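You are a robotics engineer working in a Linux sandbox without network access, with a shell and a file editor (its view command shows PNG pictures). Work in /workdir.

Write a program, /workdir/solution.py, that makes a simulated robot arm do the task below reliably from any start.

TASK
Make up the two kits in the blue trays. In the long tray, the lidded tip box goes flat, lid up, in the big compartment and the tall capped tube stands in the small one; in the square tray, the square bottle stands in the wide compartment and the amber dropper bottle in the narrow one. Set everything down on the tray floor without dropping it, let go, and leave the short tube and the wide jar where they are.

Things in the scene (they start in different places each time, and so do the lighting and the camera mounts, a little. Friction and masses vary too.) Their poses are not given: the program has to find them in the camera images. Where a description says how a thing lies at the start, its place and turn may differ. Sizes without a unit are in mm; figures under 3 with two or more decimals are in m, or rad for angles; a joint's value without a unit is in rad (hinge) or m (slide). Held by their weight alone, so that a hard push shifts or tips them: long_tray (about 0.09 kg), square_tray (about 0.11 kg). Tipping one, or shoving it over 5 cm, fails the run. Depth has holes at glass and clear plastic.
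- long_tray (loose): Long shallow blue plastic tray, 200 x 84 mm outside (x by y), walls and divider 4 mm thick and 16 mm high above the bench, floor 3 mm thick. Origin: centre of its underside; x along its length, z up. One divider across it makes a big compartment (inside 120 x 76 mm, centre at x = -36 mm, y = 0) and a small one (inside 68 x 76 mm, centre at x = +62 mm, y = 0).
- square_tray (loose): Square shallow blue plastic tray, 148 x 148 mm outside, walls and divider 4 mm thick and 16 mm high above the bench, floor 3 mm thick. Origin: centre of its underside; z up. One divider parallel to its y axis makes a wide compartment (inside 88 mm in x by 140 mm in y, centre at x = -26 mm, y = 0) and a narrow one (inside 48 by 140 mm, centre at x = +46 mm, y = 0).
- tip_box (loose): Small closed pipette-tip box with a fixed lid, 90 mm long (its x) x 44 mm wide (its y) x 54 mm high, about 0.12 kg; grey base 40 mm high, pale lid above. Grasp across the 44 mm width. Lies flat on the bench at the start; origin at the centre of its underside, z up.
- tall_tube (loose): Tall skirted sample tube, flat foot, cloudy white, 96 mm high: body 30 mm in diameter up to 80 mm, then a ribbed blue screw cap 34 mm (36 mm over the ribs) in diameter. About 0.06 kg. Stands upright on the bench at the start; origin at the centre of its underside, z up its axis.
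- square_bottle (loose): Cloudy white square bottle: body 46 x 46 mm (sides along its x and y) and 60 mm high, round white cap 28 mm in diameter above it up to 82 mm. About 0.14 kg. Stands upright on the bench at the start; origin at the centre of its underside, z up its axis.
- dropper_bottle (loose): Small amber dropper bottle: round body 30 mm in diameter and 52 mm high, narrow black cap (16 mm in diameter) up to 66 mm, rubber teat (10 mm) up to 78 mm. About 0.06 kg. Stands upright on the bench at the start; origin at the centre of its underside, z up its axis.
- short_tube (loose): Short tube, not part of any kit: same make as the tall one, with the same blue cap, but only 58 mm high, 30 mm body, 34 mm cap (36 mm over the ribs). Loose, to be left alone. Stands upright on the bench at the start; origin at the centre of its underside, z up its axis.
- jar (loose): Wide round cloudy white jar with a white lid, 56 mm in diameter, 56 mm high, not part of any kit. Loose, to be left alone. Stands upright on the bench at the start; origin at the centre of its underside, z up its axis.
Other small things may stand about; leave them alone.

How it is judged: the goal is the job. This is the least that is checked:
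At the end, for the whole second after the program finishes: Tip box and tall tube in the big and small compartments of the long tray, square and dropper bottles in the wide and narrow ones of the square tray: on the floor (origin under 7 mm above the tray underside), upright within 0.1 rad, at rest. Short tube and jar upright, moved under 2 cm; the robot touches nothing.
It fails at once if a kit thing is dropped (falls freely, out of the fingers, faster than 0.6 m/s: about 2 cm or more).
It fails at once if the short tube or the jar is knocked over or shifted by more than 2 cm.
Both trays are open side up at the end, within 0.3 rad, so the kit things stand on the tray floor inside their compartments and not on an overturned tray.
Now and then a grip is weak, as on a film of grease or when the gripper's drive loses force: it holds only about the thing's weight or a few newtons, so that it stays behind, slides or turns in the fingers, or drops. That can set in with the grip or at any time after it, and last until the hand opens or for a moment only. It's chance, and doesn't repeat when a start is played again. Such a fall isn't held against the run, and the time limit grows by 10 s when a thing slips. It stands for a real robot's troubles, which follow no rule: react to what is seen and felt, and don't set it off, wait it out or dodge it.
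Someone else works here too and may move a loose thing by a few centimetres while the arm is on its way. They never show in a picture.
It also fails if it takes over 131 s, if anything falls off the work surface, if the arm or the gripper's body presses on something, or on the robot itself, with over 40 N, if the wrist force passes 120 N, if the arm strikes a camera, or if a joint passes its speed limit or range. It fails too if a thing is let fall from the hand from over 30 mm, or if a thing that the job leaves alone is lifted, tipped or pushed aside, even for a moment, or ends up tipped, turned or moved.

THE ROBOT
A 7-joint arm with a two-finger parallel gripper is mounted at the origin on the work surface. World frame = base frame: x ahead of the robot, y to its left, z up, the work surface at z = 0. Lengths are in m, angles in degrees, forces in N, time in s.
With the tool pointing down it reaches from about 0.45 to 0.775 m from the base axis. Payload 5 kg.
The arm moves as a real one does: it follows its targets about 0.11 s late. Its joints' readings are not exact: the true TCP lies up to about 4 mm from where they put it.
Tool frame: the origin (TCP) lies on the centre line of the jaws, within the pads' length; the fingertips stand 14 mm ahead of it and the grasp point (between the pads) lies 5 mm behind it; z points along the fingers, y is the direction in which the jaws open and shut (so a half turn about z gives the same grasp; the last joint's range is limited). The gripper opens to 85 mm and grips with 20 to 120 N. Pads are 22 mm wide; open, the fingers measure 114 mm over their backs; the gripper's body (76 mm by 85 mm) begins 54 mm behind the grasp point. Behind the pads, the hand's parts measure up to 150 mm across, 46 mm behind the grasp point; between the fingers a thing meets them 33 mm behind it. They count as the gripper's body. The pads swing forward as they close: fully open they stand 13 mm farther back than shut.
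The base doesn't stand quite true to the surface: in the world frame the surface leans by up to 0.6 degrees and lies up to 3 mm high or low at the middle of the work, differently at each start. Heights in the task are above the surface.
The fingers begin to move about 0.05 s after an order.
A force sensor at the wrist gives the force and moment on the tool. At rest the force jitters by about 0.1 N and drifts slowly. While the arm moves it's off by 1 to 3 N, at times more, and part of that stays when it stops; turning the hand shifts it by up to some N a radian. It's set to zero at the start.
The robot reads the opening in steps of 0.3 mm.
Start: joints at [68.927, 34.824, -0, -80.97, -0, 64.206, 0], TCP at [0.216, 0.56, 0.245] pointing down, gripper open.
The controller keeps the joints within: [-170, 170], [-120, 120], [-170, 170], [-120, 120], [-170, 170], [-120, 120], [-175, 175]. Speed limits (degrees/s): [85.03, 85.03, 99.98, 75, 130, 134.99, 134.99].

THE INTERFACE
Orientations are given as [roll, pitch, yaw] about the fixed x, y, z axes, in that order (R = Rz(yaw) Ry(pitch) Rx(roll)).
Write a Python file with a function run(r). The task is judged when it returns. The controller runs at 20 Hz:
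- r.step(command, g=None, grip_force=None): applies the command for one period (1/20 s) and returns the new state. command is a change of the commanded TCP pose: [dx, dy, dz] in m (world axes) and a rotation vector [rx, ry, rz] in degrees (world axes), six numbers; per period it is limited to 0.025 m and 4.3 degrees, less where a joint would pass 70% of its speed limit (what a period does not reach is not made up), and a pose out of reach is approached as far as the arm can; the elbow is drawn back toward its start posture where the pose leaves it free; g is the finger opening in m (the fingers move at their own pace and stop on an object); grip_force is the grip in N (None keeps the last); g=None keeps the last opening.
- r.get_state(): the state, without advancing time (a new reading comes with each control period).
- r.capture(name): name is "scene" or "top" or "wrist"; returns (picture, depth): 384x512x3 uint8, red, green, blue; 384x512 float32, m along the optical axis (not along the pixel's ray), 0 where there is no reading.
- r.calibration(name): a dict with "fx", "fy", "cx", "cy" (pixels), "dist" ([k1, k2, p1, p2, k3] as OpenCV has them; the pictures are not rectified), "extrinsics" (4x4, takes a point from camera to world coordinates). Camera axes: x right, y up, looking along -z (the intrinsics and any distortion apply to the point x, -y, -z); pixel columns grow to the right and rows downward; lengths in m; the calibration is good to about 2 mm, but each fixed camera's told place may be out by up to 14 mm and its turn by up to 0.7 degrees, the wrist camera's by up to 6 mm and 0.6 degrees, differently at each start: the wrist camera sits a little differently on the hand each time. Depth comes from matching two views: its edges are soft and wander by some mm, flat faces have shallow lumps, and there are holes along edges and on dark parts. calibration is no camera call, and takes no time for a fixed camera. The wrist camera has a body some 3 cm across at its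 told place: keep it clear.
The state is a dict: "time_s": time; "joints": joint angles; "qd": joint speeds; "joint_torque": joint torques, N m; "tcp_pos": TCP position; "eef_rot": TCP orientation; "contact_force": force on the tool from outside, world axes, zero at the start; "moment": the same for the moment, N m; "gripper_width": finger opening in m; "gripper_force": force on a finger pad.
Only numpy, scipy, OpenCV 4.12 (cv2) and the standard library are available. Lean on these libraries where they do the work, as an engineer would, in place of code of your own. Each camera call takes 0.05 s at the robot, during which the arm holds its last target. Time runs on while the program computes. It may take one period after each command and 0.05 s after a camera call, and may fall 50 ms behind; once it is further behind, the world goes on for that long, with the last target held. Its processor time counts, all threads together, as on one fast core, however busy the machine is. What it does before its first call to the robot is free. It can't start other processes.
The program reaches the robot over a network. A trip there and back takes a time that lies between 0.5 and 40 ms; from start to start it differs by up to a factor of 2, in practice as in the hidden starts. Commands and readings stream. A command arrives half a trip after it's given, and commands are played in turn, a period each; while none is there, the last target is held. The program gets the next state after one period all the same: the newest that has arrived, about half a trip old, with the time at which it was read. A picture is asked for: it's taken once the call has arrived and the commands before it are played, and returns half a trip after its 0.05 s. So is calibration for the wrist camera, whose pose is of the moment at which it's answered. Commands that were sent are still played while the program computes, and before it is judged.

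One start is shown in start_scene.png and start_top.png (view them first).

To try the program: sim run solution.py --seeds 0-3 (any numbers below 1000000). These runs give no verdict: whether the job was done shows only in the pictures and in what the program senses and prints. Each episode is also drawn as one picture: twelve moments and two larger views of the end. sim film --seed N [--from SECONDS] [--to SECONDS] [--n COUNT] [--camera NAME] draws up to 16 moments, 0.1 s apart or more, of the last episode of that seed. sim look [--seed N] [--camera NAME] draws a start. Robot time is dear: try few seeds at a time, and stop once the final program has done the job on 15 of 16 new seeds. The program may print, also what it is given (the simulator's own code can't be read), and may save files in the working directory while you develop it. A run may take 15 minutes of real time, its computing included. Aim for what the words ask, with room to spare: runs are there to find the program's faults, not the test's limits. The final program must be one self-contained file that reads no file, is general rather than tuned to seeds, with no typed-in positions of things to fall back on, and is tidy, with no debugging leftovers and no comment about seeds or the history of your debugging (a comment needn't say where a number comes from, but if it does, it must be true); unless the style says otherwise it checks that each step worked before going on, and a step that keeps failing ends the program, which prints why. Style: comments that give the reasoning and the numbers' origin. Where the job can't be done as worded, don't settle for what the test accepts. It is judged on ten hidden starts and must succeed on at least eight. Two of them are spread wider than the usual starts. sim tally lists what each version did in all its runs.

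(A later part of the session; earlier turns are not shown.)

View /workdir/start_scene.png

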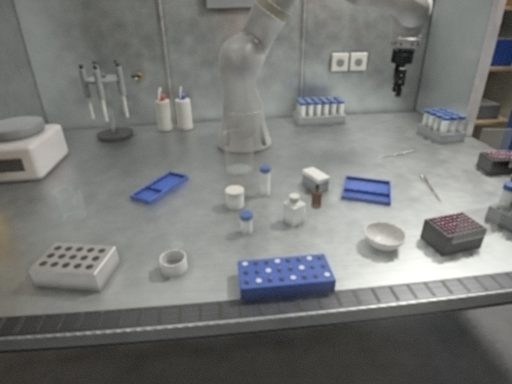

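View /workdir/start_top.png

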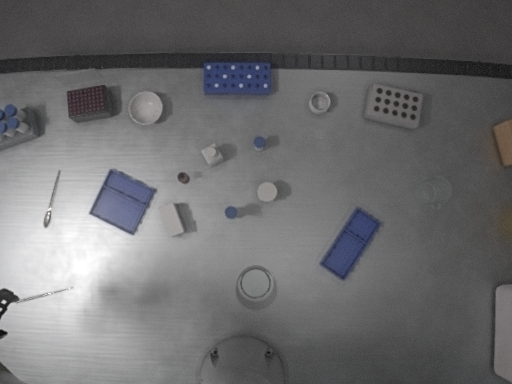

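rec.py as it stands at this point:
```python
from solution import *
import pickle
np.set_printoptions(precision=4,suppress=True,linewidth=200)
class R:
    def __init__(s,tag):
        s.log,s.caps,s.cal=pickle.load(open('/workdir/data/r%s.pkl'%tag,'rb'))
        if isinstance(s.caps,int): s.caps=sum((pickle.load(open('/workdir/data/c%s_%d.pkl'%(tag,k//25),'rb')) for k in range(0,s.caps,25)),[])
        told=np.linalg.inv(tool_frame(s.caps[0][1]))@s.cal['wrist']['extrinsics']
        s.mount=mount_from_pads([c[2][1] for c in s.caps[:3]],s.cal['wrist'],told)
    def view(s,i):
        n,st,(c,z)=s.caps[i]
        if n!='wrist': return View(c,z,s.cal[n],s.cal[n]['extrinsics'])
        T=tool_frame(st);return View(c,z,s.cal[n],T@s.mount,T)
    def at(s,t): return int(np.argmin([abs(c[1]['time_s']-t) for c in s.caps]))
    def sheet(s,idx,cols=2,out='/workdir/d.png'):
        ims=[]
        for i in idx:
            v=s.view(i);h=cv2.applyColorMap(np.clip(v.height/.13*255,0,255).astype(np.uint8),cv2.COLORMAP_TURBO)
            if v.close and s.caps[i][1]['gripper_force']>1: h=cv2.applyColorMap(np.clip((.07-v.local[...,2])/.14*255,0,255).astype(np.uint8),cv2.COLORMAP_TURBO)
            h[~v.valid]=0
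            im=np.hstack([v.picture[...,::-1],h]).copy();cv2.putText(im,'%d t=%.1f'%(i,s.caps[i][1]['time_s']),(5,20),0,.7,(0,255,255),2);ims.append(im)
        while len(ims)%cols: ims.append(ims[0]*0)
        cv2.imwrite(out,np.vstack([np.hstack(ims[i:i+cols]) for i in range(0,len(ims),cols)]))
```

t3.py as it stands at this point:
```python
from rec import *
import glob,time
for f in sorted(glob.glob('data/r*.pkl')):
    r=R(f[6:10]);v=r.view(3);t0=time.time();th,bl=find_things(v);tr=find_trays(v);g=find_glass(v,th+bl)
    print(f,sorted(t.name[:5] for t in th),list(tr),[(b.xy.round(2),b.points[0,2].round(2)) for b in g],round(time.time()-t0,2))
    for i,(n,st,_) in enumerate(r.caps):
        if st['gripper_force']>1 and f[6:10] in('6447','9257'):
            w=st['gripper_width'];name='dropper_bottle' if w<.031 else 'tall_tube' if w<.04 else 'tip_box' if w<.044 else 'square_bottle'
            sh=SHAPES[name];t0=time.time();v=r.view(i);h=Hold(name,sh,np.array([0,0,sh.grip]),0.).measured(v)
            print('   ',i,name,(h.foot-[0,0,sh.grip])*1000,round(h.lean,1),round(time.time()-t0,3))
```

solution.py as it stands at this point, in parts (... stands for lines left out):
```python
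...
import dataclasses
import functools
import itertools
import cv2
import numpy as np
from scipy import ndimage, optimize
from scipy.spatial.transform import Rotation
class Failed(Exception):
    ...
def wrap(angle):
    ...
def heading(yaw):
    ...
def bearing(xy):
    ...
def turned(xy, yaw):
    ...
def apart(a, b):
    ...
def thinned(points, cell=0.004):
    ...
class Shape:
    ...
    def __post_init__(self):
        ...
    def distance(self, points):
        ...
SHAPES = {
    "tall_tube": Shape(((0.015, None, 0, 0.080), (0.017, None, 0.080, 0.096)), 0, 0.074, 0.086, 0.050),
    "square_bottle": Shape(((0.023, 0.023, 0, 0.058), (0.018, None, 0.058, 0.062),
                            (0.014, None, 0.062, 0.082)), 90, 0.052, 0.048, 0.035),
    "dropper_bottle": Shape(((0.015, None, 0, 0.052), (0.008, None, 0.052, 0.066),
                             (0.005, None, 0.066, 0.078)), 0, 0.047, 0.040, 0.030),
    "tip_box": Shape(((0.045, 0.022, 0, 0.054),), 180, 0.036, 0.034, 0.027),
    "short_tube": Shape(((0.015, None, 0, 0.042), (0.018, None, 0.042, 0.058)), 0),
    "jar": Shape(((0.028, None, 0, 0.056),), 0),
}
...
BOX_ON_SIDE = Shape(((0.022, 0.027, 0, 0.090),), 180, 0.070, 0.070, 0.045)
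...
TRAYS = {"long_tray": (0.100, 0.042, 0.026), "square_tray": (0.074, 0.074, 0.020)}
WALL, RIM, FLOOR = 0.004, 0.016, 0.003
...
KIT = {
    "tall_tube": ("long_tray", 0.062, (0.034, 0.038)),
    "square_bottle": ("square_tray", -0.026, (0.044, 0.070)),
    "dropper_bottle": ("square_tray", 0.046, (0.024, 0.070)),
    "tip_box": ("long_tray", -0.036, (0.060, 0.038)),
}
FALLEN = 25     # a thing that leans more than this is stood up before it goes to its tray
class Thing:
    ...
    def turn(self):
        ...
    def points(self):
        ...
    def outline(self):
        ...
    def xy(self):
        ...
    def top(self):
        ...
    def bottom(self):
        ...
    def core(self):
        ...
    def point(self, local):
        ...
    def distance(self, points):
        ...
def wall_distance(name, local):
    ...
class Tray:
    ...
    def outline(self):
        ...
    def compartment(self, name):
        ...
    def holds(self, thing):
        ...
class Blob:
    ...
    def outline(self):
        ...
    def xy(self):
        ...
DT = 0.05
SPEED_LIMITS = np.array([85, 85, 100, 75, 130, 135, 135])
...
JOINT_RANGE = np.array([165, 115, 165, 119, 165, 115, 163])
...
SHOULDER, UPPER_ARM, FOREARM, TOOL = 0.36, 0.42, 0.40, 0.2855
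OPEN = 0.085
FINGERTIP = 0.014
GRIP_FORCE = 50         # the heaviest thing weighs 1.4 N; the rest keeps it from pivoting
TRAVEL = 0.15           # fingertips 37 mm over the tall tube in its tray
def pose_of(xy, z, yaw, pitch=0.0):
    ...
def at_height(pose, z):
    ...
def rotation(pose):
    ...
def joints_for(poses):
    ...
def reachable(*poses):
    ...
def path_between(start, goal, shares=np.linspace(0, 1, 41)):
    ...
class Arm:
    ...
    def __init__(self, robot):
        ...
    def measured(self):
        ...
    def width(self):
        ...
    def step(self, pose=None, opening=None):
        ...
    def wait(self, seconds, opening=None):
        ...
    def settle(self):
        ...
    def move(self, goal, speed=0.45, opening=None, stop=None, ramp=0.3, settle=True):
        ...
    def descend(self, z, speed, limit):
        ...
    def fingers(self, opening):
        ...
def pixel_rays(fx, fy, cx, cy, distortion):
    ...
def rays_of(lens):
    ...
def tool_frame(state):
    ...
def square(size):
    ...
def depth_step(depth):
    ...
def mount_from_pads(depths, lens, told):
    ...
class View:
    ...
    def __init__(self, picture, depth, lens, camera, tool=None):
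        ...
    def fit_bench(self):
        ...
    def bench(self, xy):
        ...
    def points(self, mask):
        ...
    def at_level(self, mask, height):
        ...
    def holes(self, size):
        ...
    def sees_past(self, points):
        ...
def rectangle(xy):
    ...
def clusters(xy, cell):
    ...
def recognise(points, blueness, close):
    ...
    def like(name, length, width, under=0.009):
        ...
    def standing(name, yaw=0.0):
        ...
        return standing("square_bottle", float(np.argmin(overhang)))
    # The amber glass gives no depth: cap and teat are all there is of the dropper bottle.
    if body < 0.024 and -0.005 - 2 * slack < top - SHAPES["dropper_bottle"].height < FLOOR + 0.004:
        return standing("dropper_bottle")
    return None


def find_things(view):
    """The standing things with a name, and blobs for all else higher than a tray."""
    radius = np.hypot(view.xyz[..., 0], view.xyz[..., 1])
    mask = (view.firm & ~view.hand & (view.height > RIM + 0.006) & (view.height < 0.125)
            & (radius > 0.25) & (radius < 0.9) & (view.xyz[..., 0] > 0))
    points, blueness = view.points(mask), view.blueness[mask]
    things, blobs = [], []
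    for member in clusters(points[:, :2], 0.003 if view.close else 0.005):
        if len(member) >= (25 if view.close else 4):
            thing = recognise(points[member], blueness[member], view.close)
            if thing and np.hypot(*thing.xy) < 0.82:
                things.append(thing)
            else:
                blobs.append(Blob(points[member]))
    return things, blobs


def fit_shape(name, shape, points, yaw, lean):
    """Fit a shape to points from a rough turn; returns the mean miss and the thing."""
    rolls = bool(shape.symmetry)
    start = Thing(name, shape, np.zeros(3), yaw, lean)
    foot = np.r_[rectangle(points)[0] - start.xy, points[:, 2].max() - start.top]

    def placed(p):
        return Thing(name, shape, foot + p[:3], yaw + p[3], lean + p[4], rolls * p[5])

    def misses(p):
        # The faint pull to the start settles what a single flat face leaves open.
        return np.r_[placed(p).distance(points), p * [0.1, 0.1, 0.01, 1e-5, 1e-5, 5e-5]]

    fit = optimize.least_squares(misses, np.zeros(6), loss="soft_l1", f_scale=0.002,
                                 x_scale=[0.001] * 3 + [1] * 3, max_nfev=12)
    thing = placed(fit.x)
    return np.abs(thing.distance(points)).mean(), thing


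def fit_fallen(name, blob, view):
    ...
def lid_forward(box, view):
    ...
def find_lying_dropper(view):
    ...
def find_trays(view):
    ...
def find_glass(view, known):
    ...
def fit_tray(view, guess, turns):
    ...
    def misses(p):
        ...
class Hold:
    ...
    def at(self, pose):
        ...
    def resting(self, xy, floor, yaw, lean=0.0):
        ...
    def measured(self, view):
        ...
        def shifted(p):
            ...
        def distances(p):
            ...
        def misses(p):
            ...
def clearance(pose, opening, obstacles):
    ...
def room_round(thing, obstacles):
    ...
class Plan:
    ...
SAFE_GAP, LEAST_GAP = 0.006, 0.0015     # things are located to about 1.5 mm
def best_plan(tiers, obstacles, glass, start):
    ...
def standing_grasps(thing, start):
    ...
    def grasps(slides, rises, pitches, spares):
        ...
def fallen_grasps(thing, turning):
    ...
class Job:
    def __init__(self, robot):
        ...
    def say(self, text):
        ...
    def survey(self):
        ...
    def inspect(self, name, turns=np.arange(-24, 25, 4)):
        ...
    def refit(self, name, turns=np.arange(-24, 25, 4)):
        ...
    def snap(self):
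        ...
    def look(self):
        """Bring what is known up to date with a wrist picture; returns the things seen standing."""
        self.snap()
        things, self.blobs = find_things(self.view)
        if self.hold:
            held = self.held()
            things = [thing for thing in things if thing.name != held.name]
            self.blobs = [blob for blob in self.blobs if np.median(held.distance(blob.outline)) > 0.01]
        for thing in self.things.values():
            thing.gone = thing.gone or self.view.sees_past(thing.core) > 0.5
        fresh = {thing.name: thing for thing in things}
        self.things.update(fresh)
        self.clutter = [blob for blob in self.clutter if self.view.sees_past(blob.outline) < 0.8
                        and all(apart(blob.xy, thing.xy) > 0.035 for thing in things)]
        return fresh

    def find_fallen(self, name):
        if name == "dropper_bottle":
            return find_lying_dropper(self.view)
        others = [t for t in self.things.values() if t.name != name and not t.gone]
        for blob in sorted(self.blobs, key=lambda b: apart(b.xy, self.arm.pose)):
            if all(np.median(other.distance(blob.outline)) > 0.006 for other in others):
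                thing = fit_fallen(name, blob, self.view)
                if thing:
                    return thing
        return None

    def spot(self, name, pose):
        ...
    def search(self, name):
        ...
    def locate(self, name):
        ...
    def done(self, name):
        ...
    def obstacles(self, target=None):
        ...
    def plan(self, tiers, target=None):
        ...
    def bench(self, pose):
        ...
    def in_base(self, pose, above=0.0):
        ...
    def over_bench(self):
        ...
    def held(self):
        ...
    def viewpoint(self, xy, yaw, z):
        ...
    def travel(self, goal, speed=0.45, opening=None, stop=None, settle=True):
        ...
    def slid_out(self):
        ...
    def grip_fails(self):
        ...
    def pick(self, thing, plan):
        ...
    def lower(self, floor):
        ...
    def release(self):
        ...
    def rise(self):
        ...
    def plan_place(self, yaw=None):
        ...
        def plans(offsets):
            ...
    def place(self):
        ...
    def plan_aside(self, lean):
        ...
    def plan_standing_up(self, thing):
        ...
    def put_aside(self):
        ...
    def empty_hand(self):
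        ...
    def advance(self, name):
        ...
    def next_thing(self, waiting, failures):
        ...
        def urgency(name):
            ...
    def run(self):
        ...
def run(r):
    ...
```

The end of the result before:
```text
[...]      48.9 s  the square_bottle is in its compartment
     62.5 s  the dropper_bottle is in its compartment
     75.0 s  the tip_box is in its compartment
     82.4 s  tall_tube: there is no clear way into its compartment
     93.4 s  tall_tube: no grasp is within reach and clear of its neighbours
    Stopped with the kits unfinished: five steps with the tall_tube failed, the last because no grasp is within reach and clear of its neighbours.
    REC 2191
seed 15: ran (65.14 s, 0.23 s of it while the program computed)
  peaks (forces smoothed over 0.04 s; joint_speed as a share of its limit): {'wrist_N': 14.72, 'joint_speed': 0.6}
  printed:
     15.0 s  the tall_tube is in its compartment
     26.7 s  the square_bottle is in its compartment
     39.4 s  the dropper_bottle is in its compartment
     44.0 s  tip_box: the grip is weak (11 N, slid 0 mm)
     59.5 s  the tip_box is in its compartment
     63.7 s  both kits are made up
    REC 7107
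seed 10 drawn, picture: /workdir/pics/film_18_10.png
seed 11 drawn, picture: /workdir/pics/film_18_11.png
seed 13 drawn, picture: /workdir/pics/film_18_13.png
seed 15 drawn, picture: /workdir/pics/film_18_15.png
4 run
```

```bash
cd /workdir; cat >> rec.py <<'E'
class Replay:
    def __init__(s,tag):
        s.r=R(tag);s.i=0;s.c=0
    def get_state(s): return s.r.caps[0][1]
    def step(s,*a): s.i+=1;return s.r.log[s.i-1][2]
    def capture(s,n): s.c+=1;return s.r.caps[s.c-1][2]
    def calibration(s,n): return s.r.cal[n]
def debug(tag,times):
    import solution
    rp=Replay(tag);j=Job(rp);say=j.say
    def hook(text):
        say(text)
        if any(abs(j.arm.state['time_s']-t)<.11 for t in times):
            print('  cap',rp.c-1,'pose',j.arm.pose,'hold',j.hold and (j.hold.foot,j.hold.lean))
            for t in j.things.values(): print('  ',t.name,t.foot,round(t.yaw),round(t.lean),round(t.roll),t.gone)
            for t in j.trays.values(): print('  ',t)
            for k,L in(('blob',j.blobs),('clutter',j.clutter)):
                for b in L:
                    if apart(b.xy,j.arm.pose)<.15: print('  ',k,b.xy,len(b.points),b.points[:,2].min().round(3),b.points[:,2].max().round(3),rectangle(b.points)[1:3])
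    j.say=hook
    try: j.run()
    except (Failed,IndexError) as e: print(repr(e))
    return j
E
python3 -c "
from rec import *
debug('9753',[11.5,83.9]);debug('2191',[12.5,93.4])"
```

```text
 11.5 s  tall_tube: there is no clear way into its compartment
  cap 12 pose [  0.3812   0.3508   0.1021 -32.3137   0.    ] hold (array([-0.0007,  0.    ,  0.0739]), np.float64(-0.24496822557253206))
   jar [ 0.5894 -0.1233  0.0002] 0 0 0 False
   square_bottle [0.6401 0.0349 0.    ] 4 0 0 False
   short_tube [ 0.6606 -0.0414 -0.0042] 0 0 0 False
   dropper_bottle [0.3901 0.3432 0.0043] 0 0 0 False
   tip_box [ 0.4294 -0.0292  0.0003] 55 0 0 False
   tall_tube [0.4039 0.1232 0.0003] 0 0 0 True
   Tray(name='long_tray', xy=array([0.3287, 0.3849]), yaw=np.float64(327.4480572645904))
   Tray(name='square_tray', xy=array([ 0.522 , -0.3551]), yaw=np.float64(334.4240896059747))
 33.5 s  the square_bottle is in its compartment
 42.3 s  tall_tube: there is no clear way into its compartment
 65.6 s  the tip_box is in its compartment
 73.0 s  tall_tube: there is no clear way into its compartment
 83.9 s  tall_tube: no grasp is within reach and clear of its neighbours
  cap 60 pose [  0.267    0.5756   0.1452 -32.5502   0.    ] hold None
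   jar [0.2879 0.4118 0.0012] 0 0 0 False
   square_bottle [ 0.4983 -0.3436  0.0038] 64 0 0 False
   short_tube [ 0.6592 -0.0403  0.0001] 0 0 0 False
   dropper_bottle [ 0.3148  0.543  -0.0029] 0 0 0 False
   tip_box [0.299  0.4053 0.0032] 148 0 0 False
   tall_tube [0.3057 0.5508 0.0002] 0 0 0 False
   Tray(name='long_tray', xy=array([0.3287, 0.3847]), yaw=np.float64(327.5456134067991))
   Tray(name='square_tray', xy=array([ 0.5221, -0.3547]), yaw=np.float64(334.6163437110833))
 84.4 s  tall_tube: no grasp is within reach and clear of its neighbours
Failed('five steps with the tall_tube failed, the last because no grasp is within reach and clear of its neighbours')
 12.5 s  tall_tube: there is no clear way into its compartment
  cap 12 pose [  0.4518  -0.2637   0.1076 -16.402    0.    ] hold (array([-0.0009,  0.    ,  0.0739]), np.float64(-0.25522050403164465))
   short_tube [ 0.573  -0.0595 -0.0014] 0 0 0 False
   square_bottle [ 0.5617  0.0327 -0.0003] 66 0 0 False
   tip_box [0.5082 0.0987 0.0001] 8 0 0 False
   dropper_bottle [ 0.4631 -0.2683  0.0048] 0 0 0 False
   jar [0.6773 0.0644 0.0001] 0 0 0 False
   tall_tube [0.6728 0.1857 0.0001] 0 0 0 True
   Tray(name='long_tray', xy=array([ 0.3915, -0.2459]), yaw=np.float64(343.6360549092148))
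   Tray(name='square_tray', xy=array([0.4701, 0.432 ]), yaw=np.float64(325.89342457757095))
 24.0 s  tall_tube: the grip is weak (2 N, slid 12 mm)
 32.0 s  tall_tube: the grip failed on the way
 48.9 s  the square_bottle is in its compartment
 62.5 s  the dropper_bottle is in its compartment
 75.0 s  the tip_box is in its compartment
 82.4 s  tall_tube: there is no clear way into its compartment
 93.4 s  tall_tube: no grasp is within reach and clear of its neighbours
  cap 71 pose [  0.4575  -0.1255   0.151  -16.1593   0.    ] hold None
   short_tube [ 0.5728 -0.0641 -0.    ] 0 0 0 False
   square_bottle [0.448  0.4454 0.0036] 56 0 0 False
   tip_box [ 0.3584 -0.2342  0.0031] 163 0 0 False
   dropper_bottle [ 0.5127 -0.1432 -0.0027] 0 0 0 False
   jar [ 0.376  -0.2414  0.0009] 0 0 0 False
   tall_tube [ 0.5018 -0.1379  0.0001] 0 0 0 False
   Tray(name='long_tray', xy=array([ 0.3915, -0.2459]), yaw=np.float64(343.71033857609024))
   Tray(name='square_tray', xy=array([0.4693, 0.4306]), yaw=np.float64(325.8465442416087))
   blob [ 0.3716 -0.2402] 4870 0.022 0.061 (0.07623489379882813, 0.044373947143554686)
Failed('five steps with the tall_tube failed, the last because no grasp is within reach and clear of its neighbours')
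```

```bash
cd /workdir; python3 - <<'E'
s=open('/workdir/solution.py').read()
a=s.index("def find_things(view):");b=s.index("def fit_shape(")
s=s[:a]+'''def find_things(view, held=None):
    """The standing things with a name, and blobs for all else higher than a tray."""
    radius = np.hypot(view.xyz[..., 0], view.xyz[..., 1])
    mask = (view.firm & ~view.hand & (view.height > RIM + 0.006) & (view.height < 0.125)
            & (radius > 0.25) & (radius < 0.9) & (view.xyz[..., 0] > 0))
    if held:
        mask[mask] = held.distance(view.points(mask)) > 0.008
    # A piece of one thing can look like the whole of another, so nothing is named whose top
    # runs into the hand or off the picture.
    cut = cv2.dilate(view.hand.astype(np.uint8), square(7), borderValue=1)[mask] > 0
    points, blueness = view.points(mask), view.blueness[mask]
    things, blobs = [], []
    for member in clusters(points[:, :2], 0.003 if view.close else 0.005):
        piece = points[member]
        if len(piece) < (25 if view.close else 4):
            continue
        whole = not cut[member][piece[:, 2] > piece[:, 2].max() - 0.008].any()
        thing = recognise(piece, blueness[member], view.close) if whole else None
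        if (thing and np.hypot(*thing.xy) < 0.82
                and (not view.close or np.percentile(np.abs(thing.distance(piece)), 85) < 0.004)):
            things.append(thing)
        else:
            blobs.append(Blob(piece))
    return things, blobs


'''+s[b:]
a=s.index("        things, self.blobs = find_things(self.view)\n");b=s.index("        self.clutter = [blob for blob in self.clutter if self.view")
s=s[:a]+'''        things, self.blobs = find_things(self.view, self.held() if self.hold else None)
        for thing in self.things.values():
            thing.gone = thing.gone or self.view.sees_past(thing.core) > 0.5
        fresh = {}
        for thing in things:
            if self.plausible(thing):
                fresh[thing.name] = thing
            else:
                self.blobs.append(Blob(thing.points))
        self.things.update(fresh)
        for thing in self.things.values():
            # Two things cannot be in one place: the newer sighting stands.
            if thing.name not in fresh and any(apart(thing.xy, new.xy) < 0.02 for new in fresh.values()):
                thing.gone = True
'''+s[b:]
s=s.replace('''    def find_fallen(self, name):''','''    def plausible(self, thing):
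        """False for a second sighting of what is in the hand, or of what still stands elsewhere
        if another thing is known to be at this place."""
        if self.hold and thing.name == self.hold.name:
            return False
        present = {t.name: apart(t.xy, thing.xy) for t in self.things.values() if not t.gone}
        return present.get(thing.name, 0) < 0.06 or min(present.values()) > 0.03

    def find_fallen(self, name):''')
open('/workdir/solution.py','w').write(s)
E
cat > t4.py <<'E'
from rec import *
import glob,sys,collections
for f in sorted(glob.glob('data/r*.pkl')):
    r=R(f[6:10]);seen=collections.defaultdict(list)
    for i in range(4,len(r.caps)):
        if r.caps[i][1]['gripper_force']>1: continue
        v=r.view(i)
        for t in find_things(v)[0]: seen[t.name].append(t.xy)
    print(f)
    for n,L in seen.items():
        L=np.array(L);print('   ',n,[(L[m].mean(0).round(3).tolist(),len(m),round(1e3*apart(L[m],L[m].mean(0)).max(),1)) for m in clusters(L,.01)])
E
python3 t4.py | sed 's/np.float64//g'
```

```text
data/r2191.pkl
    tall_tube [([0.502, -0.138], 1, (0.0)), ([0.537, -0.197], 3, (0.7)), ([0.552, -0.188], 4, (0.7)), ([0.673, 0.186], 2, (0.6))]
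    jar [([0.676, 0.064], 2, (1.2))]
    short_tube [([0.574, -0.064], 9, (1.7))]
    dropper_bottle [([0.507, 0.404], 1, (0.0)), ([0.647, -0.142], 6, (0.9))]
    tip_box [([0.358, -0.234], 1, (0.0)), ([0.508, 0.098], 3, (0.9))]
    square_bottle [([0.447, 0.445], 2, (0.6)), ([0.562, 0.031], 2, (0.5))]
data/r4990.pkl
    short_tube [([0.408, 0.109], 2, (2.5))]
    tip_box [([0.404, 0.224], 1, (0.0)), ([0.466, 0.015], 3, (3.9))]
    square_bottle [([0.398, -0.2], 2, (0.4)), ([0.545, -0.082], 3, (1.7))]
    dropper_bottle [([0.467, -0.181], 1, (0.0)), ([0.627, 0.013], 4, (2.1))]
    tall_tube [([0.488, 0.174], 1, (0.0)), ([0.71, 0.019], 2, (0.2))]
    jar [([0.657, -0.055], 2, (0.2))]
data/r5290.pkl
    tall_tube [([0.572, 0.175], 3, (3.1)), ([0.601, -0.347], 2, (1.1))]
    square_bottle [([0.455, 0.307], 2, (1.4)), ([0.692, 0.117], 2, (0.7))]
    jar [([0.455, -0.116], 1, (0.0))]
    dropper_bottle [([0.525, 0.328], 1, (0.0)), ([0.65, -0.157], 2, (0.6))]
    tip_box [([0.51, -0.386], 1, (0.0)), ([0.628, -0.018], 2, (0.7))]
    short_tube [([0.698, -0.044], 1, (0.0))]
data/r5413.pkl
    short_tube [([0.586, 0.088], 1, (0.0))]
    tall_tube [([0.59, 0.016], 2, (0.5)), ([0.607, -0.243], 2, (1.1))]
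    jar [([0.709, 0.059], 1, (0.0))]
    dropper_bottle [([0.418, 0.285], 1, (0.0)), ([0.654, -0.043], 4, (0.9))]
    square_bottle [([0.355, 0.249], 2, (1.3)), ([0.491, -0.109], 2, (0.5))]
    tip_box [([0.452, 0.006], 2, (0.1)), ([0.517, -0.273], 1, (0.0))]
data/r6358.pkl
    tip_box [([0.513, -0.058], 3, (0.8)), ([0.528, -0.2], 1, (0.0))]
    dropper_bottle [([0.393, 0.4], 1, (0.0)), ([0.679, -0.126], 4, (2.3))]
    tall_tube [([0.449, 0.105], 2, (0.5)), ([0.619, -0.238], 1, (0.0))]
    square_bottle [([0.328, 0.433], 2, (0.3)), ([0.635, 0.129], 2, (0.7))]
    jar [([0.668, 0.044], 1, (0.0))]
    short_tube [([0.702, -0.041], 1, (0.0))]
data/r6447.pkl
    dropper_bottle [([0.576, -0.317], 3, (1.1)), ([0.597, 0.069], 5, (5.1))]
    tip_box [([0.472, 0.296], 2, (0.7)), ([0.601, -0.15], 5, (1.1))]
    short_tube [([0.414, -0.085], 2, (0.7))]
    tall_tube [([0.552, -0.024], 2, (0.5)), ([0.561, 0.254], 2, (1.0))]
    jar [([0.527, -0.105], 6, (0.9))]
    square_bottle [([0.513, -0.344], 3, (0.7)), ([0.689, 0.105], 2, (0.4))]
data/r7107.pkl
    short_tube [([0.47, 0.107], 3, (2.5))]
    tall_tube [([0.417, 0.28], 2, (1.0)), ([0.531, 0.093], 2, (0.6))]
    tip_box [([0.333, 0.331], 2, (1.0)), ([0.576, -0.012], 7, (1.4))]
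    square_bottle [([0.409, -0.264], 3, (1.0)), ([0.678, 0.005], 2, (0.9))]
    jar [([0.681, 0.085], 1, (0.0))]
    dropper_bottle [([0.475, -0.276], 2, (0.8)), ([0.698, -0.092], 3, (1.1))]
data/r9257.pkl
    tip_box [([0.42, -0.415], 1, (0.0)), ([0.433, -0.036], 1, (0.0)), ([0.451, -0.042], 3, (1.0))]
    tall_tube [([0.517, -0.432], 2, (1.2)), ([0.553, -0.175], 2, (1.0))]
    dropper_bottle [([0.448, 0.218], 1, (0.0)), ([0.578, -0.016], 4, (2.8))]
    square_bottle [([0.383, 0.188], 2, (0.4)), ([0.628, 0.114], 2, (0.5))]
    short_tube [([0.554, -0.075], 1, (0.0))]
    jar [([0.656, -0.062], 1, (0.0))]
data/r9753.pkl
    tall_tube [([0.306, 0.551], 5, (0.7)), ([0.404, 0.124], 3, (1.1)), ([0.431, 0.451], 2, (0.5))]
    dropper_bottle [([0.555, -0.026], 4, (1.5))]
    square_bottle [([0.498, -0.344], 1, (0.0)), ([0.643, 0.036], 2, (0.4))]
    short_tube [([0.659, -0.04], 2, (0.2))]
    tip_box [([0.298, 0.405], 2, (0.7)), ([0.431, -0.031], 2, (0.6))]
```

```bash
cd /workdir; cat > devdrop.py <<'E'
import sys, numpy as np
sys.path.insert(0,'/workdir')
import solution, dev
def main(R):
    rng=np.random.default_rng(int(abs(R.calibration('top')['extrinsics'][0,3])*1e7))
    todo=set(open('/workdir/drop.txt').read().split())
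    job=solution.Job(R); step=R.step; c={'n':0,'open':0,'at':rng.integers(6,22)}
    def hooked(cmd,g=None,f=None):
        if c['open']:
            c['open']-=1; g=0.085 if c['open'] else 0.0
            s=step(cmd,g,f); return s
        if job.hold and job.hold.name in todo and np.hypot(*cmd[:2])>.004:
            c['n']+=1
            if c['n']>=c['at']:
                todo.remove(job.hold.name); c.update(n=0,open=3,at=rng.integers(6,22)); job.say('TEST DROP %s at %s'%(job.hold.name,job.arm.pose.round(3)))
        return step(cmd,g,f)
    R.step=hooked
    try: job.run(); job.say('DONE')
    except solution.Failed as e: print('STOP',e)
def run(r): dev.run(r,main)
E
echo tall_tube > drop.txt; sim run devdrop.py --seeds 20
```

```text
seed 20: ran (108.58 s, 0.18 s of it while the program computed)
  peaks (forces smoothed over 0.04 s; joint_speed as a share of its limit): {'wrist_N': 17.79, 'joint_speed': 0.7}; upsets: ['tip_box was moved 26 mm at 2.1 s']
  printed:
      9.7 s  TEST DROP tall_tube at [  0.554  -0.222   0.208 -34.759   0.   ]
     10.2 s  tall_tube: the grip failed on the way
     10.7 s  the tall_tube has slipped out of the fingers
     12.9 s  the tall_tube has fallen over
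     23.9 s  the tall_tube has fallen over
     32.3 s  tall_tube: the fingers closed to 0 mm
     34.8 s  the tall_tube has fallen over
     39.3 s  tall_tube: the grip is weak (52 N, slid 7 mm)
     56.0 s  the square_bottle is in its compartment
     68.3 s  the dropper_bottle is in its compartment
     80.0 s  the tip_box is in its compartment
     80.9 s  the tall_tube has fallen over
    103.5 s  the tall_tube is in its compartment
    107.1 s  DONE
    REC 4675
seed 20 drawn, picture: /workdir/pics/film_19_20.png
1 run
```

```bash
cd /workdir; python3 -c "
from rec import *
j=debug('4675',[12.9,23.9,32.3,34.8,39.3,80.9]);r=j.robot.r
r.sheet([i for i,c in enumerate(r.caps) if 12<c[1]['time_s']<42][:15],3);cv2.imwrite('d.png',cv2.resize(cv2.imread('d.png'),None,fx=.65,fy=.65))" | grep -v "jar\|short_t\|dropper\|square_b\|tip_box"; sim film --seed 20 --from 10 --to 42 --n 16
```

View /workdir/d.png

```text
 10.2 s  tall_tube: the grip failed on the way
 10.7 s  the tall_tube has slipped out of the fingers
 12.9 s  the tall_tube has fallen over
  cap 12 pose [  0.4181  -0.3107   0.1832 -31.1121   0.    ] hold None
   tall_tube [ 0.4414 -0.2924  0.0371] 290 100 0 False
   Tray(name='long_tray', xy=array([ 0.4215, -0.3607]), yaw=np.float64(1.68438026101424))
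   Tray(name='square_tray', xy=array([0.5516, 0.2289]), yaw=np.float64(33.522250162699955))
   blob [ 0.4586 -0.3388] 3231 0.028 0.052 (0.09232237243652344, 0.030705631256103514)
 23.9 s  the tall_tube has fallen over
  cap 19 pose [   0.4673   -0.1835    0.1833 -141.0844    0.    ] hold None
   tall_tube [ 0.4711 -0.1816  0.015 ] 219 88 0 False
   Tray(name='long_tray', xy=array([ 0.4215, -0.3607]), yaw=np.float64(1.68438026101424))
   Tray(name='square_tray', xy=array([0.5516, 0.2289]), yaw=np.float64(33.522250162699955))
   blob [ 0.4331 -0.2122] 2966 0.022 0.036 (0.09504691314697265, 0.02970024299621582)
   blob [ 0.5124 -0.0642] 1025 0.022 0.076 (0.04286568069458008, 0.01988912773132324)
 32.3 s  tall_tube: the fingers closed to 0 mm
  cap 21 pose [  0.4664  -0.2545   0.0224  22.7495 -36.7867] hold None
   tall_tube [ 0.4711 -0.1816  0.015 ] 219 88 0 False
   Tray(name='long_tray', xy=array([ 0.4215, -0.3607]), yaw=np.float64(1.68438026101424))
   Tray(name='square_tray', xy=array([0.5516, 0.2289]), yaw=np.float64(33.522250162699955))
   blob [ 0.4226 -0.2253] 789 0.022 0.033 (0.023583850860595702, 0.0170682258605957)
   blob [ 0.4611 -0.1858] 814 0.022 0.032 (0.025318132400512696, 0.02025313186645508)
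 34.8 s  the tall_tube has fallen over
  cap 22 pose [ 0.3924 -0.2292  0.1815 22.7495  0.    ] hold None
   tall_tube [ 0.4659 -0.1775  0.0152] 219 88 0 False
   Tray(name='long_tray', xy=array([ 0.4215, -0.3607]), yaw=np.float64(1.68438026101424))
   Tray(name='square_tray', xy=array([0.5516, 0.2289]), yaw=np.float64(33.522250162699955))
   blob [ 0.2645 -0.1886] 86 0.022 0.045 (0.03661938095092773, 0.009544321060180664)
   blob [ 0.4282 -0.2092] 2993 0.022 0.036 (0.09311322021484375, 0.030141626358032227)
 39.3 s  tall_tube: the grip is weak (52 N, slid 7 mm)
  cap 26 pose [  0.3992  -0.2319   0.034   39.1839 -44.2297] hold (array([0.0509, 0.    , 0.0703]), np.float64(-39.60457963444566))
   tall_tube [ 0.4659 -0.1775  0.0152] 219 88 0 True
   Tray(name='long_tray', xy=array([ 0.4215, -0.3607]), yaw=np.float64(1.68438026101424))
   Tray(name='square_tray', xy=array([0.5516, 0.2289]), yaw=np.float64(33.522250162699955))
   blob [ 0.4285 -0.2081] 5586 0.022 0.036 (0.09469470977783204, 0.031411588668823244)
 80.9 s  the tall_tube has fallen over
  cap 56 pose [ 0.3838 -0.2088  0.1524  1.433   0.    ] hold None
   tall_tube [ 0.4643 -0.177   0.0152] 220 88 0 False
   Tray(name='long_tray', xy=array([ 0.4204, -0.3611]), yaw=np.float64(1.6131527919685178))
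   Tray(name='square_tray', xy=array([0.5529, 0.228 ]), yaw=np.float64(33.67455204858528))
   blob [ 0.2618 -0.1767] 26 0.029 0.045 (0.01609860420227051, 0.0064000110626220704)
   blob [ 0.2664 -0.1981] 60 0.022 0.036 (0.017951423645019532, 0.005616070747375489)
   blob [ 0.4279 -0.209 ] 3833 0.022 0.036 (0.09266564178466796, 0.02964462661743164)
103.5 s  the tall_tube is in its compartment
picture: /workdir/pics/part_0_20.png
Traceback (most recent call last):
  File "<string>", line 4, in <module>
    r.sheet([i for i,c in enumerate(r.caps) if 12<c[1]['time_s']<42][:15],3);cv2.imwrite('d.png',cv2.resize(cv2.imread('d.png'),None,fx=.65,fy=.65))
    ~~~~~~~^^^^^^^^^^^^^^^^^^^^^^^^^^^^^^^^^^^^^^^^^^^^^^^^^^^^^^^^^^^^^^^^^
  File "/workdir/rec.py", line 21, in sheet
    im=np.hstack([v.picture[...,::-1],h]).copy();cv2.putText(im,'%d t=%.1f'%(i,s.caps[i][1]['time_s']),(5,20),0,.7,(0,255,255),2);ims.append(im)
                  ^^^^^^^^^
AttributeError: 'View' object has no attribute 'picture'
```

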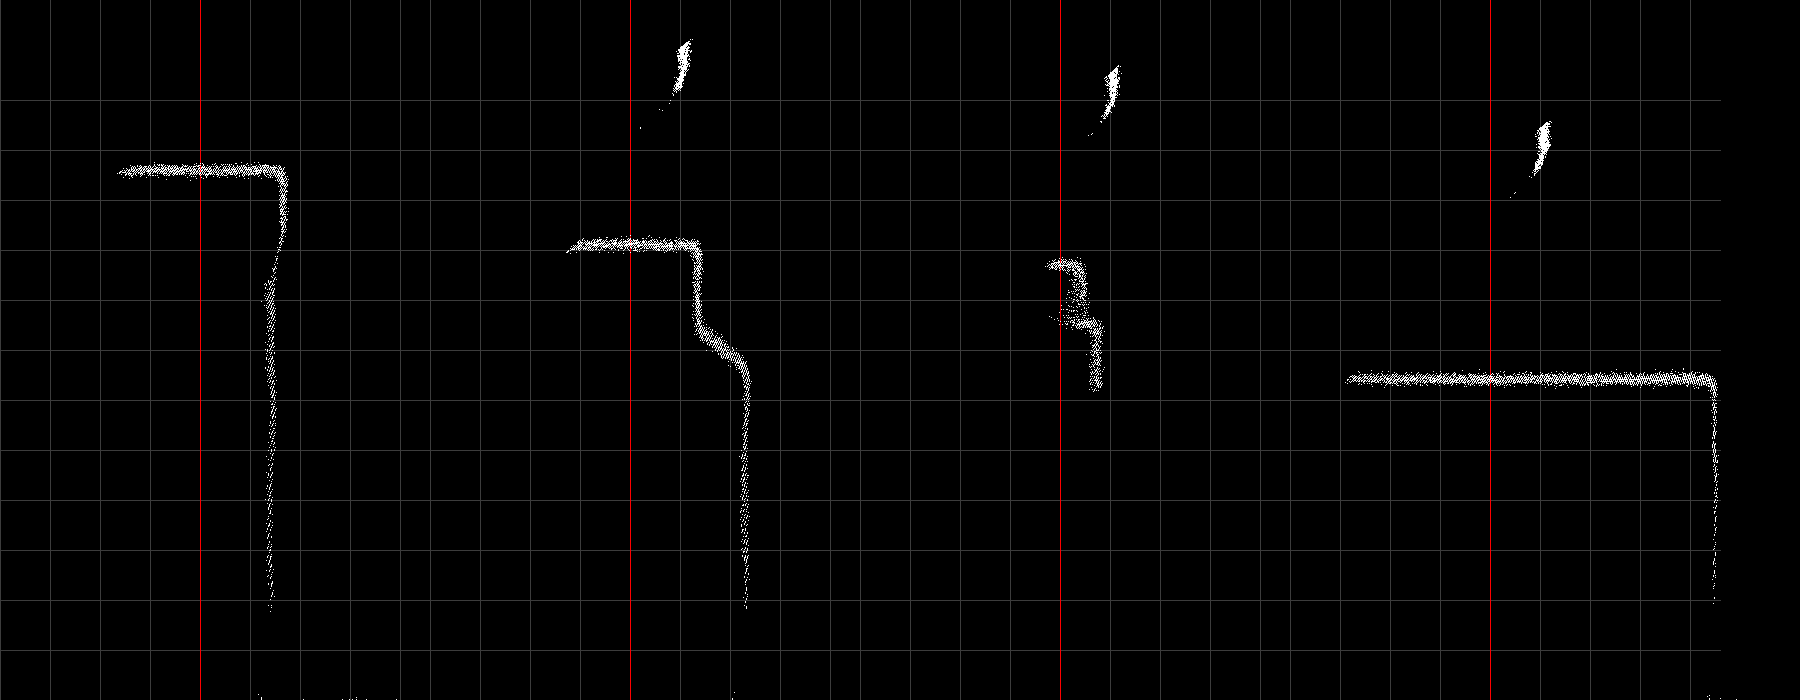

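```bash
cd /workdir; sed -i 's/v.picture\[/s.caps[i][2][0][/' rec.py; python3 -c "
from rec import *
np.set_printoptions(precision=0)
r=R('4675')
for c,g,s in r.log[::4]:
    if 23.8<s['time_s']<30.2:
        p=pose_of(s['tcp_pos'],s['tcp_pos'][2],s['eef_rot'][2],s['eef_rot'][1]);print(round(s['time_s'],1),s['tcp_pos']*1000,s['eef_rot'],s['joints'],joints_for(p)[0],s['qd']/SPEED_LIMITS*100)
r.sheet([i for i,c in enumerate(r.caps) if 12<c[1]['time_s']<42][:15],3);cv2.imwrite('d.png',cv2.resize(cv2.imread('d.png'),None,fx=.65,fy=.65))
for i in range(22,28): print(i,r.caps[i][1]['time_s'],r.caps[i][1]['gripper_width'])"
```

View /workdir/d.png

```text
23.9 [ 467. -184.  183.] [ 180.   -0. -141.] [ -18.   28.   -4. -102.    3.   49.  118.] [ -21.   28.   -0. -102.   -0.   49.  120.] [-2. -0.  2. -0. -0. -0.  0.]
24.1 [ 467. -184.  183.] [-180.   -1. -139.] [ -19.   28.   -4. -102.    2.   50.  116.] [ -21.   28.   -0. -102.   -1.   50.  118.] [ -1.   2.   5.   2.  -9.   2. -15.]
24.4 [ 463. -188.  181.] [-180.   -3. -128.] [ -19.   29.   -2. -102.   -3.   50.  109.] [ -20.   29.   -0. -102.   -4.   50.  110.] [  1.   1.   8.  -3. -22.  -0. -35.]
24.6 [ 458. -193.  178.] [-180.   -7. -112.] [ -18.   28.   -1. -104.   -9.   49.   99.] [ -19.   28.   -0. -104.   -9.   49.  100.] [  3.  -4.   6. -15. -24.  -9. -35.]
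24.8 [ 452. -198.  176.] [-180.  -11.  -97.] [ -18.   27.    0. -107.  -15.   45.   90.] [ -17.   27.   -0. -107.  -15.   45.   90.] [  3.  -9.   4. -26. -25. -18. -34.]
24.9 [ 447. -203.  173.] [-180.  -15.  -81.] [ -17.   25.    1. -111.  -22.   39.   81.] [ -17.   25.   -0. -111.  -21.   39.   81.] [ -1. -13.   2. -34. -25. -26. -33.]
25.1 [ 442. -207.  171.] [-180.  -18.  -66.] [ -18.   23.    1. -117.  -28.   31.   72.] [ -17.   23.   -0. -117.  -28.   31.   71.] [ -8. -14.   1. -38. -25. -34. -35.]
25.4 [ 448. -216.  170.] [180. -22. -50.] [ -22.   22.    3. -120.  -33.   23.   60.] [ -19.   22.   -0. -120.  -30.   22.   57.] [-39.   1.  21.  -3.  -9. -25. -56.]
25.6 [ 464. -227.  172.] [179. -24. -37.] [ -30.   22.    8. -120.  -34.   17.   46.] [ -23.   22.   -0. -120.  -22.   16.   35.] [-41.   3.  25.  -0.   0. -14. -41.]
25.8 [ 470. -233.  173.] [179. -25. -32.] [ -35.   23.   12. -120.  -34.   15.   38.] [ -25.   22.   -0. -120.  -13.   13.   19.] [-21.   2.  14.  -0.   1.  -5. -18.]
25.9 [ 472. -235.  173.] [179. -26. -29.] [ -38.   23.   15. -120.  -34.   14.   34.] [ -26.   23.   -0. -120.   -6.   12.    8.] [-12.   1.   8.  -0.   1.  -2.  -9.]
26.1 [ 474. -236.  173.] [179. -26. -27.] [ -39.   23.   16. -120.  -34.   14.   32.] [ -26.   23.   -0. -120.   -2.   12.    3.] [-9.  1.  6. -0.  0. -2. -6.]
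26.4 [ 474. -237.  173.] [179. -26. -26.] [ -41.   24.   17. -120.  -33.   13.   31.] [ -27.   23.   -0. -120.    2.   11.   -2.] [-9.  1.  6.  0.  0. -1. -6.]
26.6 [ 475. -238.  173.] [179. -26. -25.] [ -42.   24.   18. -120.  -33.   13.   29.] [ -27.   23.   -0. -120.    6.   11.   -8.] [-9.  1.  7. -0.  0. -1. -6.]
26.8 [ 476. -239.  173.] [179. -27. -23.] [ -44.   24.   20. -120.  -33.   12.   27.] [ -28.   23.   -0. -120.   10.   11.  -14.] [-12.   2.   9.   0.   0.  -2.  -8.]
26.9 [ 477. -240.  173.] [179. -27. -22.] [ -46.   24.   22. -120.  -33.   12.   25.] [ -28.   23.   -0. -120.   16.   11.  -22.] [-13.   2.   9.   0.   0.  -2.  -8.]
27.1 [ 478. -241.  173.] [179. -27. -20.] [ -49.   25.   24. -120.  -33.   12.   22.] [ -29.   23.   -0. -120.   22.   11.  -29.] [-14.   3.  10.  -0.   0.  -1.  -9.]
27.4 [ 479. -244.  173.] [179. -28. -17.] [ -53.   26.   28. -120.  -33.   11.   18.] [ -30.   23.   -0. -120.   33.   11.  -45.] [-39.   9.  29.  -0.  -1.  -3. -24.]
27.6 [ 479. -247.  171.] [179. -29. -10.] [ -63.   29.   37. -120.  -34.   10.    8.] [ -33.   24.   -0. -120.   51.   14.  -71.] [-69.  24.  52.   0.  -5.  -1. -40.]
27.8 [ 476. -249.  168.] [180. -31.  -2.] [ -75.   34.   47. -120.  -36.   11.   -3.] [ -36.   25.   -0. -120.   63.   19.  -92.] [-70.  41.  55.   5. -10.   9. -44.]
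27.9 [ 472. -250.  164.] [-180.  -33.    8.] [ -87.   43.   59. -118.  -39.   16.  -16.] [ -41.   27.   -0. -118.   67.   26. -108.] [-62.  68.  55.  18. -10.  29. -56.]
28.1 [ 468. -253.  162.] [-179.  -36.   18.] [ -94.   54.   67. -115.  -40.   25.  -31.] [ -45.   30.   -0. -116.   65.   35. -118.] [-26.  50.  27.  23.   2.  29. -47.]
28.4 [ 467. -255.  160.] [-178.  -37.   23.] [ -96.   58.   69. -113.  -37.   28.  -39.] [ -46.   31.   -0. -114.   64.   38. -122.] [  5.  -1.  -9.   1.  10.  -4. -13.]
28.6 [ 467. -254.  143.] [-178.  -37.   23.] [ -94.   58.   66. -113.  -37.   26.  -41.] [ -46.   34.   -0. -114.   66.   38. -125.] [ 13.   5. -22.  -1.   4. -13.  -9.]
28.8 [ 467. -254.  114.] [-178.  -37.   23.] [ -92.   59.   61. -113.  -36.   23.  -43.] [ -46.   37.   -0. -114.   71.   36. -131.] [ 14.   9. -23.   1.   3. -13.  -9.]
28.9 [ 466. -254.   86.] [-178.  -37.   23.] [ -90.   61.   57. -113.  -36.   19.  -45.] [ -46.   41.   -0. -114.   76.   35. -137.] [ 10.   9. -15.   2.  -0.  -9.  -5.]
29.1 [ 466. -254.   73.] [-178.  -37.   23.] [ -89.   62.   56. -112.  -36.   18.  -46.] [ -46.   43.   -0. -114.   78.   35. -139.] [ 1.  2. -2.  1. -1. -1. -0.]
29.4 [ 466. -254.   72.] [-178.  -37.   23.] [ -89.   62.   56. -112.  -36.   18.  -46.] [ -46.   43.   -0. -114.   78.   35. -139.] [ 0. -0. -0. -0.  0. -0. -0.]
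29.6 [ 466. -254.   72.] [-178.  -37.   23.] [ -89.   62.   56. -112.  -36.   18.  -46.] [ -46.   43.   -0. -114.   78.   35. -139.] [-0. -0.  0. -0. -0.  0.  0.]
29.8 [ 466. -254.   72.] [-178.  -37.   23.] [ -89.   62.   56. -112.  -36.   18.  -46.] [ -46.   43.   -0. -114.   78.   35. -139.] [-0.  0.  0.  0. -0.  0. -0.]
29.9 [ 466. -254.   72.] [-178.  -37.   23.] [ -89.   62.   56. -112.  -36.   18.  -46.] [ -46.   43.   -0. -114.   78.   35. -139.] [-0. -0. -0. -0.  0. -0. -0.]
22 34.8333 0.084952
23 37.3 0.059982999999999995
24 38.2667 0.059982999999999995
25 38.675 0.032144
26 39.2833 0.032144
27 39.7417 0.032144
```

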